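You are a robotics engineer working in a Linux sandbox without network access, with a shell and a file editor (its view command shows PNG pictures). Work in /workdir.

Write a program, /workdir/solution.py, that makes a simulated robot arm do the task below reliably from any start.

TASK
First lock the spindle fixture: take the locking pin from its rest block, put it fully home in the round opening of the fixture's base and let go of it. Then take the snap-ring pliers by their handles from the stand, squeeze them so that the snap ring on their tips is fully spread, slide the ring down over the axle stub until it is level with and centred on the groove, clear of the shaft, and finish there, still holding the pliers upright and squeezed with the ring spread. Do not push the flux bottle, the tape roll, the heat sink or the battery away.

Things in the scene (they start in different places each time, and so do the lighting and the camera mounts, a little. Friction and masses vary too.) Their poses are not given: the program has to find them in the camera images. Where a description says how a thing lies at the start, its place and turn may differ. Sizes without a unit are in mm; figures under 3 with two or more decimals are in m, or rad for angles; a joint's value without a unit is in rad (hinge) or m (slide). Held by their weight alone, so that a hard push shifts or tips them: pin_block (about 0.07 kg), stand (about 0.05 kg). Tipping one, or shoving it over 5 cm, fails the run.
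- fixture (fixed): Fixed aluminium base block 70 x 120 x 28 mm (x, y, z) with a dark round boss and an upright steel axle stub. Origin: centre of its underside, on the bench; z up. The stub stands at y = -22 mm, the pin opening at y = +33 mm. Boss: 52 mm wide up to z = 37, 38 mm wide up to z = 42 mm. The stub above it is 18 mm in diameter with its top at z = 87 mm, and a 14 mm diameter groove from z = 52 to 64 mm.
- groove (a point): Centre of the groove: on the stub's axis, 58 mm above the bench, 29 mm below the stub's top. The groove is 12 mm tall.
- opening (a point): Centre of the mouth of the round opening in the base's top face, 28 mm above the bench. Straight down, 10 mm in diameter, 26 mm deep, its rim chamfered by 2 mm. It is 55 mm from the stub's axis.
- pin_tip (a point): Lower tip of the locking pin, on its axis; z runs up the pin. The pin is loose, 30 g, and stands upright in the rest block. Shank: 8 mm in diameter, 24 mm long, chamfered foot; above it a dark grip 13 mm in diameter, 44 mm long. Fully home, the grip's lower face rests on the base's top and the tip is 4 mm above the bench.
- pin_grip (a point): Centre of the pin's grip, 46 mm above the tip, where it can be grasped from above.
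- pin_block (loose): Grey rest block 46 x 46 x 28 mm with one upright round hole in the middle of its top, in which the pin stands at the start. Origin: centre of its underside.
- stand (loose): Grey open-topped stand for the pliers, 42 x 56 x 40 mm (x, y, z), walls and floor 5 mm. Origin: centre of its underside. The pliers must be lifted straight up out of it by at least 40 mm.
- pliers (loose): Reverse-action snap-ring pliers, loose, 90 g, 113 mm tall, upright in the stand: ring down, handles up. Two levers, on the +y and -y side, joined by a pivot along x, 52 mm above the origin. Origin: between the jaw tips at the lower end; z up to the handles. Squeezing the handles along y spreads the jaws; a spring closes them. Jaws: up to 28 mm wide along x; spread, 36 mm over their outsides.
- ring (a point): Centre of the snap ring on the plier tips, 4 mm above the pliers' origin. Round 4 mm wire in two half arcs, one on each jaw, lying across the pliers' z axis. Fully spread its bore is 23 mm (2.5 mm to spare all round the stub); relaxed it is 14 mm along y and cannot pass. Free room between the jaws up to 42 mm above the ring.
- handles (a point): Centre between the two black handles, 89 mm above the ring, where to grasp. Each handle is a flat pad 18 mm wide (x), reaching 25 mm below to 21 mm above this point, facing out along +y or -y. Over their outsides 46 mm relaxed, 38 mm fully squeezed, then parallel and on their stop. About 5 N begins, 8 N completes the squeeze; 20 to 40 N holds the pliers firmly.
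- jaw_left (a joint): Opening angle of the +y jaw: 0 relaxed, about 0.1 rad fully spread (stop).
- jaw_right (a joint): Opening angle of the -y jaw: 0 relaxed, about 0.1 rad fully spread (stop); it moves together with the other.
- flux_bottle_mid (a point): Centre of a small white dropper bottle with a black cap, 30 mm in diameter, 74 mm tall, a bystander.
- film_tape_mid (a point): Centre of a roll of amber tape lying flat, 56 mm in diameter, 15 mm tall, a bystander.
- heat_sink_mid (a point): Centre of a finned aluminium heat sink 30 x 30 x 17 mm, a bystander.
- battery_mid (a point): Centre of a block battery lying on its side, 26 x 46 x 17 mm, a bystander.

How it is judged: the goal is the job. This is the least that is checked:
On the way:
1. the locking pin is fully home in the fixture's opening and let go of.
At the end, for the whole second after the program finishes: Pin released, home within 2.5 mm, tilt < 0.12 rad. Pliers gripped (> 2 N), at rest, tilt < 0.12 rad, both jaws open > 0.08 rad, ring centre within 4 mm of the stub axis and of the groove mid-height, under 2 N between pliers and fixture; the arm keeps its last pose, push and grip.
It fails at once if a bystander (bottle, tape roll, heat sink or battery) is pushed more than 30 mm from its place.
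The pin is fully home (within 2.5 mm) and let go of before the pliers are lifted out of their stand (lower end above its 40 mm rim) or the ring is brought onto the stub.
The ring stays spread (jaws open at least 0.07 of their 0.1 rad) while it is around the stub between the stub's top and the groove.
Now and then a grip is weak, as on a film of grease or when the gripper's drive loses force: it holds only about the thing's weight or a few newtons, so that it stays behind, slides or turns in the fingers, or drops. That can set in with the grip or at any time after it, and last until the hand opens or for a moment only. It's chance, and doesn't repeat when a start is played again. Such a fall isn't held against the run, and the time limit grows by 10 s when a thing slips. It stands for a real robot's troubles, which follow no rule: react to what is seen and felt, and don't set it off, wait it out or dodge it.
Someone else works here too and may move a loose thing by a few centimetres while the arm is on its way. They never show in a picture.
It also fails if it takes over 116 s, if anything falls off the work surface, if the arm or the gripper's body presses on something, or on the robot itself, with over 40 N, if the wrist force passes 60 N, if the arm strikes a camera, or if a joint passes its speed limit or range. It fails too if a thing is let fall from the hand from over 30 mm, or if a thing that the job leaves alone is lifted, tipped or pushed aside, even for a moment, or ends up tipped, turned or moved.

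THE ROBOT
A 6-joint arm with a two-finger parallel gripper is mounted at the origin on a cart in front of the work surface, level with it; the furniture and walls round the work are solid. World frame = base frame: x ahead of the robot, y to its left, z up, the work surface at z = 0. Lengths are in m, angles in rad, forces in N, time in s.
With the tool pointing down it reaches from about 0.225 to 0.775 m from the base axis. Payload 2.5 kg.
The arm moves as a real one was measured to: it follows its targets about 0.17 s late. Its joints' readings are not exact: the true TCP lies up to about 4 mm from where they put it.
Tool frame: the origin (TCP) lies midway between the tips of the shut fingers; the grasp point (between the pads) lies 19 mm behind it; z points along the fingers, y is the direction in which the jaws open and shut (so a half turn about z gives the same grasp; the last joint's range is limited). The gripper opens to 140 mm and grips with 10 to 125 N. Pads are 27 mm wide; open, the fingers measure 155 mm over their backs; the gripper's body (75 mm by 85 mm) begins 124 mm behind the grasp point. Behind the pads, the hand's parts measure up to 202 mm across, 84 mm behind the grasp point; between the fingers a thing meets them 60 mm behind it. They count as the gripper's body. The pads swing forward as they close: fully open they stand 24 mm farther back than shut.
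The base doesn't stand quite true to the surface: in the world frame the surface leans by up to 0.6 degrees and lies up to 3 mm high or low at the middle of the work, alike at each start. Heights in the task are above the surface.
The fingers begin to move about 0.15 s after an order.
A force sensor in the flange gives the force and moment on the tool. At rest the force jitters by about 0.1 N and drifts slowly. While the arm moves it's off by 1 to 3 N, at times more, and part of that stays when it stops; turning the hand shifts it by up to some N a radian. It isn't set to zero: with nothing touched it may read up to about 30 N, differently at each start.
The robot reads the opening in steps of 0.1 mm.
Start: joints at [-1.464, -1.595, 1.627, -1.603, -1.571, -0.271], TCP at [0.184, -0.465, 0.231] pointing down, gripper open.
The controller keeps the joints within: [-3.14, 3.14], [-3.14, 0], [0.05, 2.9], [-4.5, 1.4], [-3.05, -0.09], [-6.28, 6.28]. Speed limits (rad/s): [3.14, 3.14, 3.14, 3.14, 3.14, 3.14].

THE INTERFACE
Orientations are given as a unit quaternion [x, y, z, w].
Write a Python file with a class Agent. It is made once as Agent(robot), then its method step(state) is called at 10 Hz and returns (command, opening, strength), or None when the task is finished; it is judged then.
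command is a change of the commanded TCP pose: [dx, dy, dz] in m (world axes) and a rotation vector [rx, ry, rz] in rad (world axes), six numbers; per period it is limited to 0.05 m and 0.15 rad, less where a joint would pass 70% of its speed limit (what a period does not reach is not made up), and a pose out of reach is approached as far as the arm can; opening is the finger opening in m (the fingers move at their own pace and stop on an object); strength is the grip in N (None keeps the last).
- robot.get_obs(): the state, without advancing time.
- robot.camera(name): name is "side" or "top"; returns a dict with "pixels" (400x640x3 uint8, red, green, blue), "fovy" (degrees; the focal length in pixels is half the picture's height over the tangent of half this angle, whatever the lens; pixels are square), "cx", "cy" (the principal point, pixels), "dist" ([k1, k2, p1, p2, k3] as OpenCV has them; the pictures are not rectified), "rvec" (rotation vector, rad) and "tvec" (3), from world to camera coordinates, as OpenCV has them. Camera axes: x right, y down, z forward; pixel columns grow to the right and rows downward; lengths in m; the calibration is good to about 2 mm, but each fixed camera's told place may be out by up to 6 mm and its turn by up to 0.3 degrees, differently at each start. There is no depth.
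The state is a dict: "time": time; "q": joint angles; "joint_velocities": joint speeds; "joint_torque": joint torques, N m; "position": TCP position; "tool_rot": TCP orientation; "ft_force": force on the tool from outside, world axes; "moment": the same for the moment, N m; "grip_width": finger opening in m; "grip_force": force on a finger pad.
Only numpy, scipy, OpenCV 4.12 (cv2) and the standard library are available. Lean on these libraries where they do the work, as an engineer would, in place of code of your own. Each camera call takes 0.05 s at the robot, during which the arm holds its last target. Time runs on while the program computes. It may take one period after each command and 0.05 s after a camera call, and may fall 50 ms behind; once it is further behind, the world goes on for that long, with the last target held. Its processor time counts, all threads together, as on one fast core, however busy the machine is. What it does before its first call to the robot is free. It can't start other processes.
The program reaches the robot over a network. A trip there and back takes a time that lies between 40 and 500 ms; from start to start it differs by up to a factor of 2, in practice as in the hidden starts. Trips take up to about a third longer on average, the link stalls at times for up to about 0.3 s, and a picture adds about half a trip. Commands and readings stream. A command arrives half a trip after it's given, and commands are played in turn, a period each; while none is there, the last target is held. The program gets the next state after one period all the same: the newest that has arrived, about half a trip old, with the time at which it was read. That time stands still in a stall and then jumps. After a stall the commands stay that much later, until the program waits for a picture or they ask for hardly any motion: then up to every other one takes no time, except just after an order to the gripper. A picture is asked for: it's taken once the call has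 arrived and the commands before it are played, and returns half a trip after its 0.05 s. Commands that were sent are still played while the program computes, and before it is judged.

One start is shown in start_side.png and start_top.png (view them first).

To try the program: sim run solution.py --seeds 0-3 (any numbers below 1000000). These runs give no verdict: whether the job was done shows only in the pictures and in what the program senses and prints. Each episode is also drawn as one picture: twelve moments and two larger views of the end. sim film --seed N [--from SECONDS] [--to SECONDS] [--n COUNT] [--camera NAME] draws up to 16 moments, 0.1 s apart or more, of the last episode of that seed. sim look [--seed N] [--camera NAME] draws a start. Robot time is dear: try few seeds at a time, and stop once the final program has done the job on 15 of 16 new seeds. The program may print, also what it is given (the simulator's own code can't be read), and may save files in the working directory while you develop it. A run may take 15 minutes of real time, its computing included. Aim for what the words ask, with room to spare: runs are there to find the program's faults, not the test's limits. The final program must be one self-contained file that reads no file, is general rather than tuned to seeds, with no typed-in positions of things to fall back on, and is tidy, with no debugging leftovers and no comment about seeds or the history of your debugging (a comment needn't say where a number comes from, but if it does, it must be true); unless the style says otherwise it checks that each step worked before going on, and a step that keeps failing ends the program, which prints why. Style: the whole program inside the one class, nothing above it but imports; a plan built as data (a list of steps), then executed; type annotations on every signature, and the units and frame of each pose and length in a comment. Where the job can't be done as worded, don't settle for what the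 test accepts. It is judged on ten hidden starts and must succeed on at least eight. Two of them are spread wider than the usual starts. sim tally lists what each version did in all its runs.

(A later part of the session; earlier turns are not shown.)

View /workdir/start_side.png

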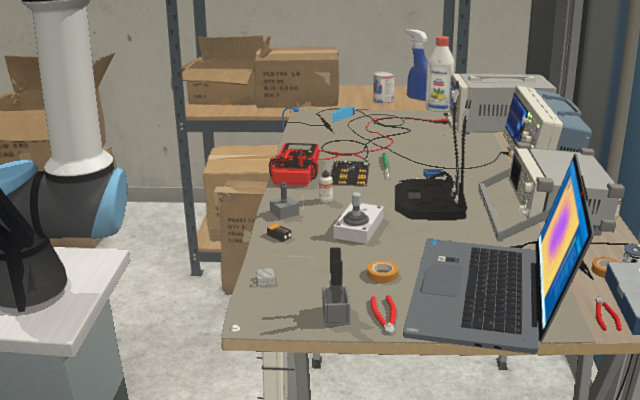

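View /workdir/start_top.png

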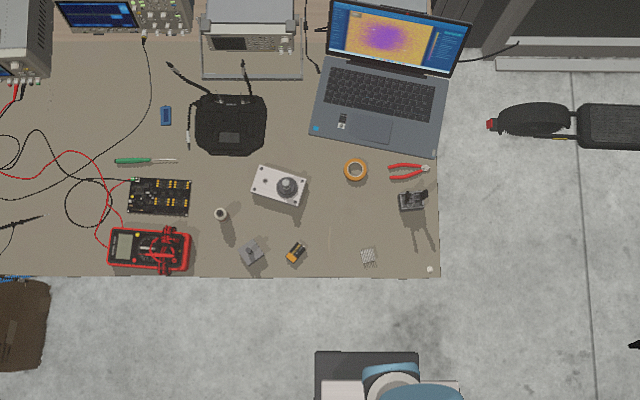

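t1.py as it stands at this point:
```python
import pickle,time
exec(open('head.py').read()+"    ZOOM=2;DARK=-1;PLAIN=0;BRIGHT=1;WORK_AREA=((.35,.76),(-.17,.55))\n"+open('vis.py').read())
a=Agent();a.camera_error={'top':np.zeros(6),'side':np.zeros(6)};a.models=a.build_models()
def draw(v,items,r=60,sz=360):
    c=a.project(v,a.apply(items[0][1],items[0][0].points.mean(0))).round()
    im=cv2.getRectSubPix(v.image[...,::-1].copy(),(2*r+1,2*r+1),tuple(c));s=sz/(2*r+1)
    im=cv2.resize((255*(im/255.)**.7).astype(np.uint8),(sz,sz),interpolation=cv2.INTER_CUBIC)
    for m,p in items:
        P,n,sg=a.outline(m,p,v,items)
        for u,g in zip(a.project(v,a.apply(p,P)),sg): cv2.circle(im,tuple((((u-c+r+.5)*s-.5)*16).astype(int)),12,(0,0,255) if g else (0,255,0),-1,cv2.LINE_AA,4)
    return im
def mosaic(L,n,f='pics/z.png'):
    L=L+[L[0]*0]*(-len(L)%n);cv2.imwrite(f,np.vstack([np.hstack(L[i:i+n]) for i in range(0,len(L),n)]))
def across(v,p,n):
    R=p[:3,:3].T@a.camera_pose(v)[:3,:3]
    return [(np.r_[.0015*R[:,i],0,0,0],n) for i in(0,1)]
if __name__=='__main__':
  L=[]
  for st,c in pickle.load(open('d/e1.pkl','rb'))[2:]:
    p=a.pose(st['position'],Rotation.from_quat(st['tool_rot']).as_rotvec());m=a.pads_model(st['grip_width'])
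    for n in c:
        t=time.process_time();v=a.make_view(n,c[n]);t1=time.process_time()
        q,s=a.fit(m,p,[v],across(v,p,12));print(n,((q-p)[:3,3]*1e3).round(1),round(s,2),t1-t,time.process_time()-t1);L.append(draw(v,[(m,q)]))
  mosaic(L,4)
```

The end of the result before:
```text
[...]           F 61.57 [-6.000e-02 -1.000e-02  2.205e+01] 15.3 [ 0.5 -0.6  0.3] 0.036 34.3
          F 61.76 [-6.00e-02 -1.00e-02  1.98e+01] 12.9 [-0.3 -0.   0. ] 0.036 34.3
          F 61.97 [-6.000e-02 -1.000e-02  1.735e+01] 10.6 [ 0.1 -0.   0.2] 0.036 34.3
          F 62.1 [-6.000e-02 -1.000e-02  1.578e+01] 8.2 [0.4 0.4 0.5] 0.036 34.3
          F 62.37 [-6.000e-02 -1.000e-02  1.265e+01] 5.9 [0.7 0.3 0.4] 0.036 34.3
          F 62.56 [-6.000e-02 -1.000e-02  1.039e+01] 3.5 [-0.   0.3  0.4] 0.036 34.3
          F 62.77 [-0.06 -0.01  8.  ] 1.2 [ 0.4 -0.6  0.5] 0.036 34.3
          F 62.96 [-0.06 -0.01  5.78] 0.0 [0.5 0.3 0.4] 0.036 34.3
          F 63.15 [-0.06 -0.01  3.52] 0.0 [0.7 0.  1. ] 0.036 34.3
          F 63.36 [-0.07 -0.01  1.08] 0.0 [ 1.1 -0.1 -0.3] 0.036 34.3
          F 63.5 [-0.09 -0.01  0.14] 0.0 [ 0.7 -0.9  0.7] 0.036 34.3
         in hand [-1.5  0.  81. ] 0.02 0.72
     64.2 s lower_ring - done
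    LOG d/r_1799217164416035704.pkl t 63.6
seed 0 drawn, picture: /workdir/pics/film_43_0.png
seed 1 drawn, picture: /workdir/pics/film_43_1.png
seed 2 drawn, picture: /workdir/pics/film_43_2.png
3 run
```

```bash
cd /workdir; grep LOG o.txt | awk '{print $2}' > l1.txt; cat > t3.py <<'E'
from t1 import *
a.arm_warp=np.eye(4);L=[]
for f in open('l1.txt').read().split():
    log,shots,fits=pickle.load(open(f,'rb'))
    for i in (7,-4,-3,-2,-1):
        n,c,st=shots[i];v=a.make_view(n,c);u=a.project(v,st['position']-[0,0,.03]).round()
        im=cv2.getRectSubPix(v.image[...,::-1].copy(),(91,151),tuple(u))
        L.append(cv2.resize((255*(im/255.)**.7).astype(np.uint8),None,fx=4,fy=4,interpolation=cv2.INTER_CUBIC))
mosaic(L,5)
E
python3 t3.py
```

View /workdir/pics/z.png

View /workdir/pics/film_43_0.png

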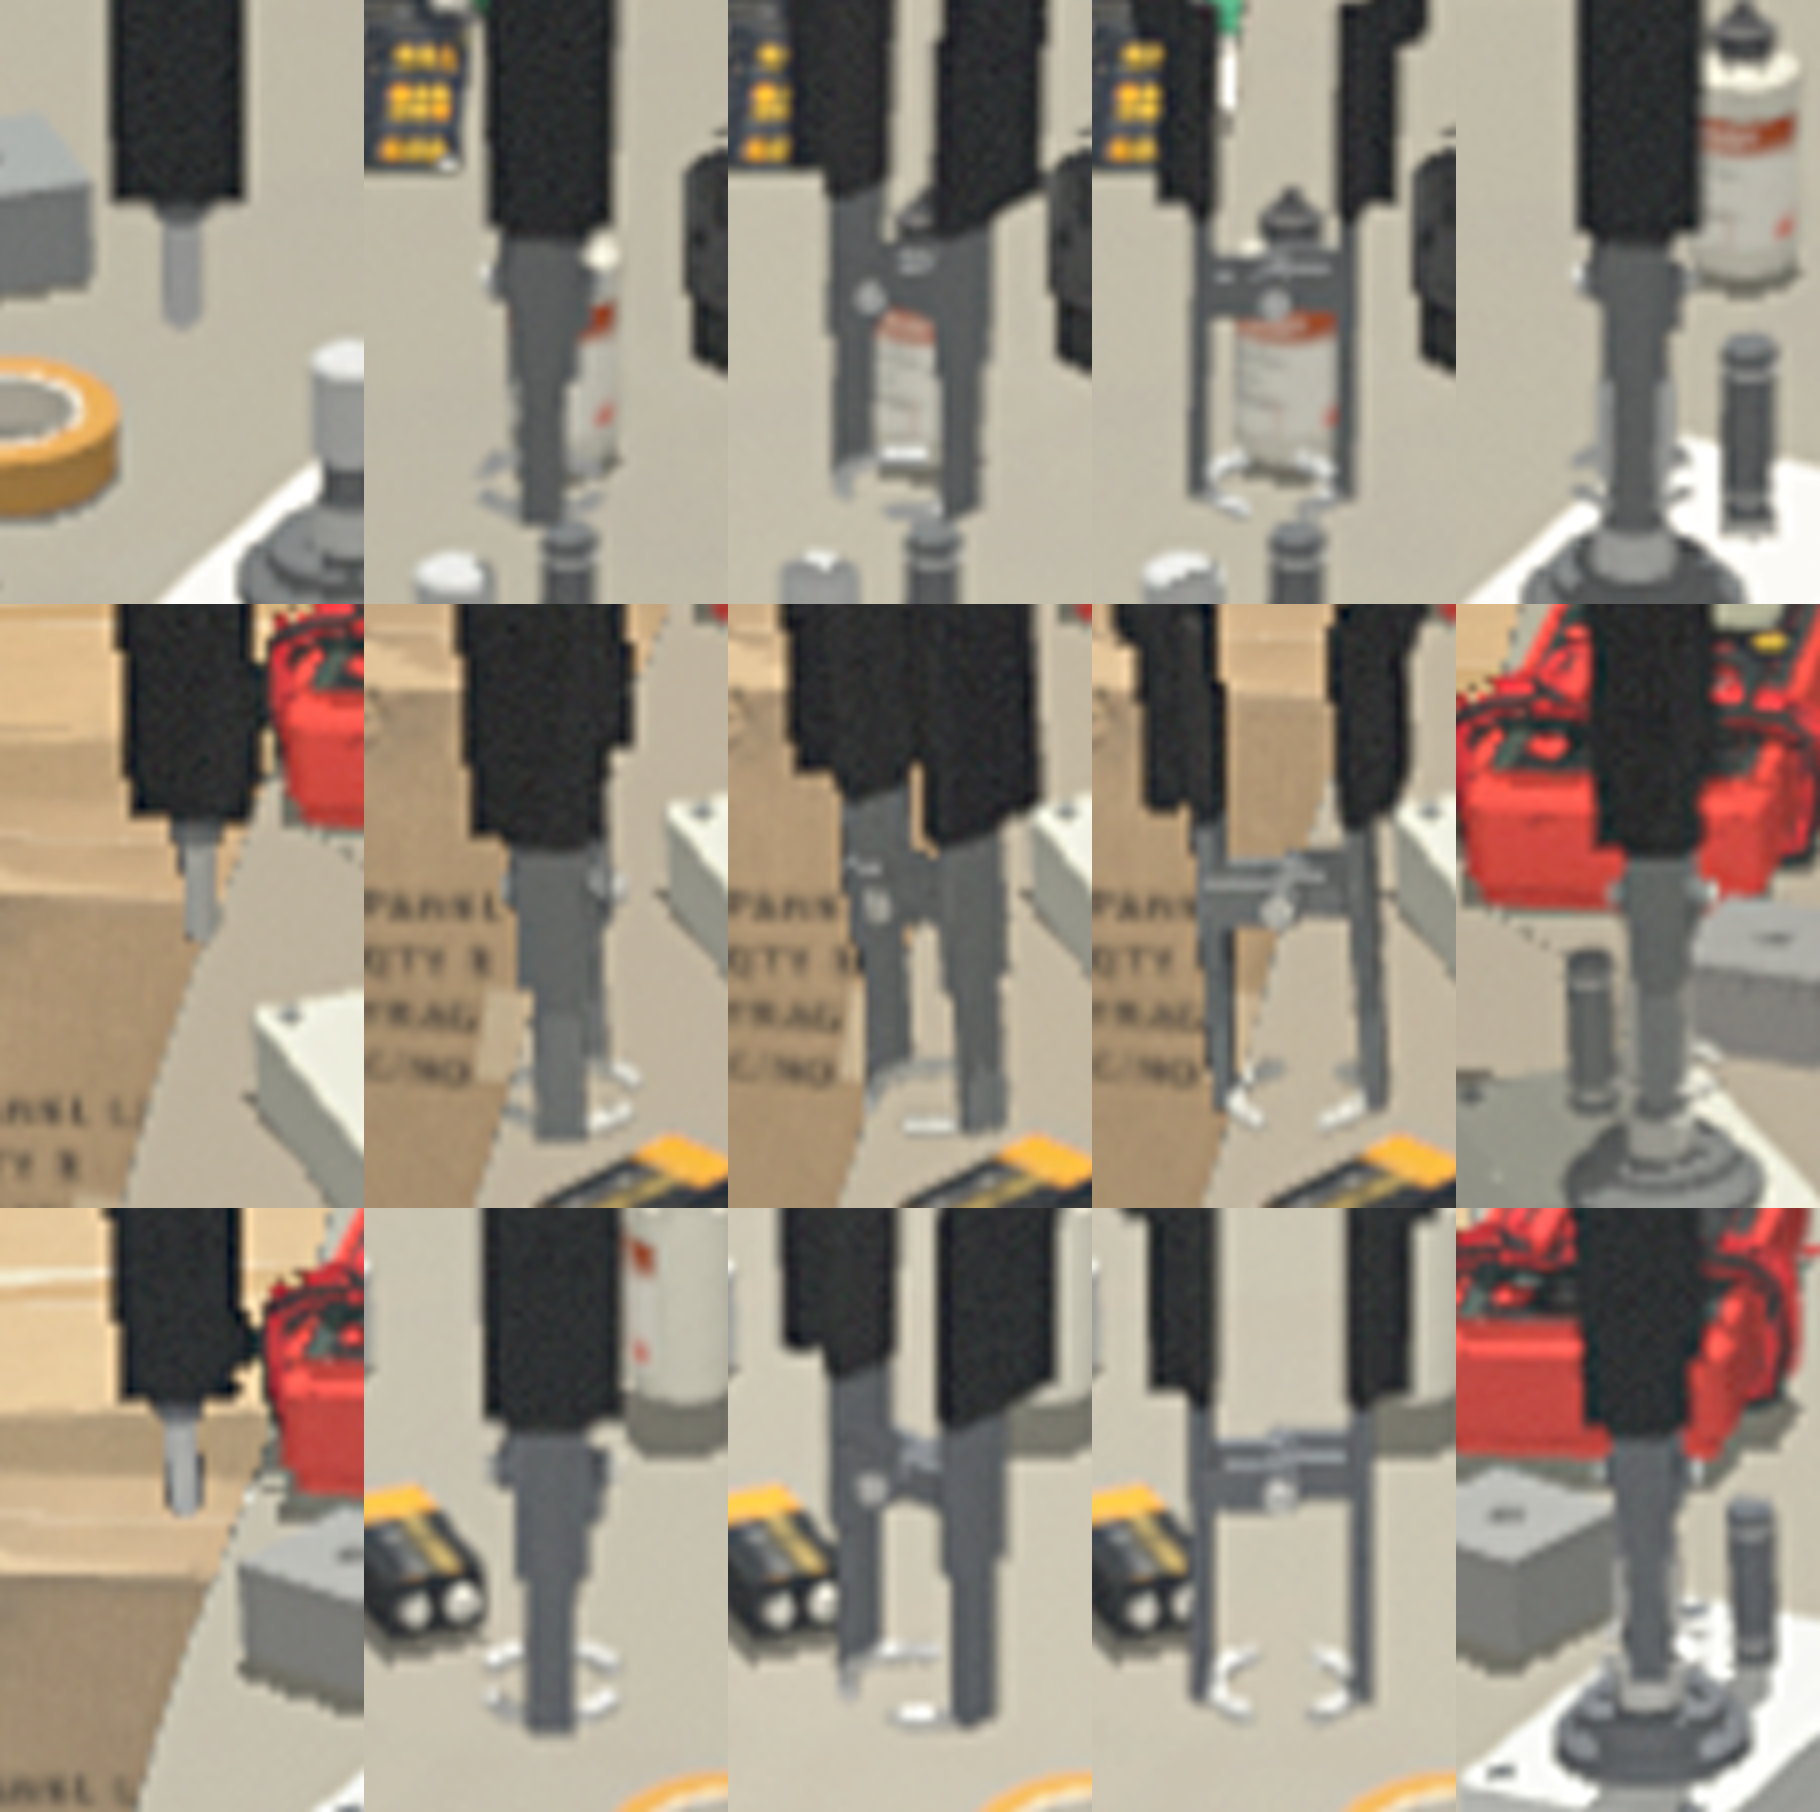

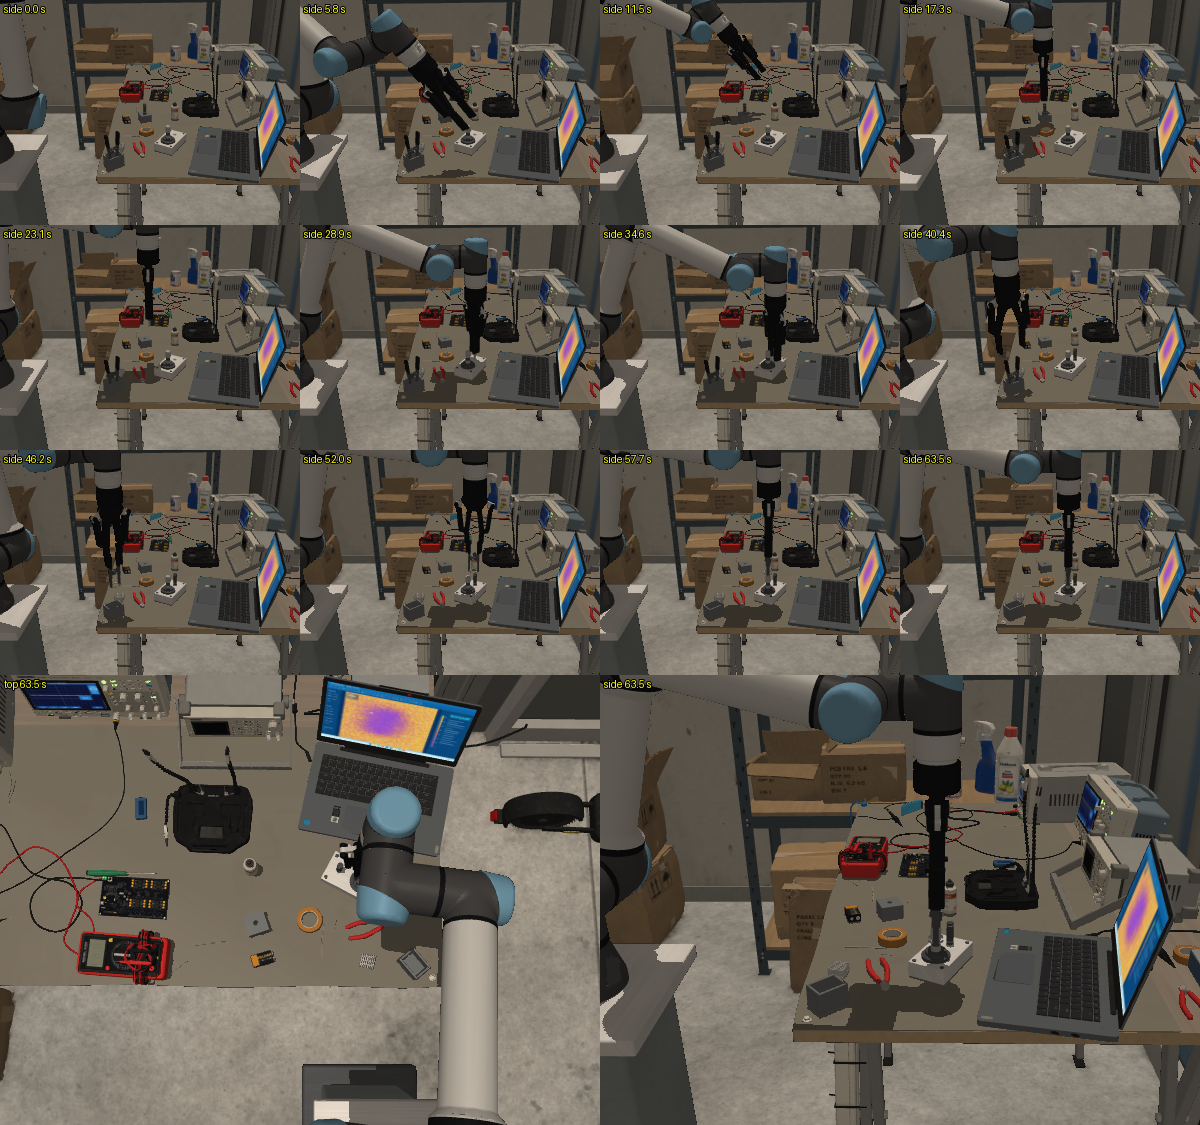

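```bash
cd /workdir; cat > t4.py <<'E'
from t1 import *
np.set_printoptions(suppress=True)
a.arm_warp=np.eye(4);D=[];P=[]
for f in open('l1.txt').read().split():
    log,shots,fits=pickle.load(open(f,'rb'))
    for i in (7,-4,-3,-2):
        n,c,st=shots[i];(P if i==7 else D).append((a.make_view(n,c),a.pose(st['position'],Rotation.from_quat(st['tool_rot']).as_rotvec()),fits[-1][4],a.pads_model(st['grip_width']+.0015)))
def pl(p):
    w1,z1,w2,w3,z2,t,y1,y2,cw,c0,c1=p
    S=[(a.box(cw,2*y2,c0,c1),-1)]
    for s in(-1,1): S+=[(a.box(w1,t,0,z1,s*y1),-1),(a.box(w2,t,z1-1,z2,s*y1),-1),(a.box(w3,t,z2-1,70,s*y2),-1),(a.box(18,6,68,114,s*16),-1)]
    return a.edge_model(S)
def pin(p):
    return a.edge_model([(np.r_[a.rod(p[0],0,1),a.rod(8,p[1],25)],0),(a.rod(13,24,68),-1)])
free=[(np.array([.001,0,0,0,0,0]),4),(np.array([0,0,.001,0,0,0]),4)]
def ev(m,D,z,L=None):
    s=0
    for v,T,ce,pads in D:
        a.camera_error=ce
        q,k=a.fit(m,T@a.pose((0,0,z),(np.pi,0,0)),[v],free,[(pads,T)],3)
        pts,n,sg=a.outline(m,q,v,[(pads,T)]);s+=a.edge_match(v,a.project(v,a.apply(q,pts))[None],n,sg,40).mean()
        if L is not None: L.append(draw(v,[(m,q),(pads,T)],75,450));print((np.linalg.inv(T)@q)[:3,3].round(4)*1e3,round(k,2))
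    return s
L=[]
for fn,p,DD,z in((pl,[10,16,11,15,32,4.5,16,16,16,47,57],D,.073),(pin,[4,2.5],P,.034)):
  p=np.array(p,float);b=ev(fn(p),DD,z)
  for it in range(3):
    for i in range(len(p)):
        for d in(-1,1):
            q=p.copy();q[i]+=d*(2 if i in(1,4) and len(p)>2 else .5);s=ev(fn(q),DD,z)
            if s>b:b,p=s,q
  print(p,b);ev(fn(p),DD,z,L)
mosaic(L,4)
E
OMP_NUM_THREADS=1 python3 t4.py
```

View /workdir/pics/z.png

```text
[10.  14.  10.  15.  32.   4.5 16.  15.5 16.5 47.  57. ] 4.7305083
[ 0.5  0.  78.5] 0.77
[ 2.   0.  78.5] 0.73
[-4.3  0.  76.5] 0.69
[ 1.3  0.  70.2] 0.75
[ 0.5  0.  69.2] 0.74
[ 2.2 -0.  73. ] 0.74
[-0.2  0.  73.5] 0.77
[-0.2  0.  71.8] 0.77
[ 4.  -0.  77.8] 0.81
[3.  1.5] 1.4933686
[ 1.8  0.  39.5] 0.79
[ 0.5 -0.  32.5] 0.86
[-1.7 -0.  33. ] 0.87
```

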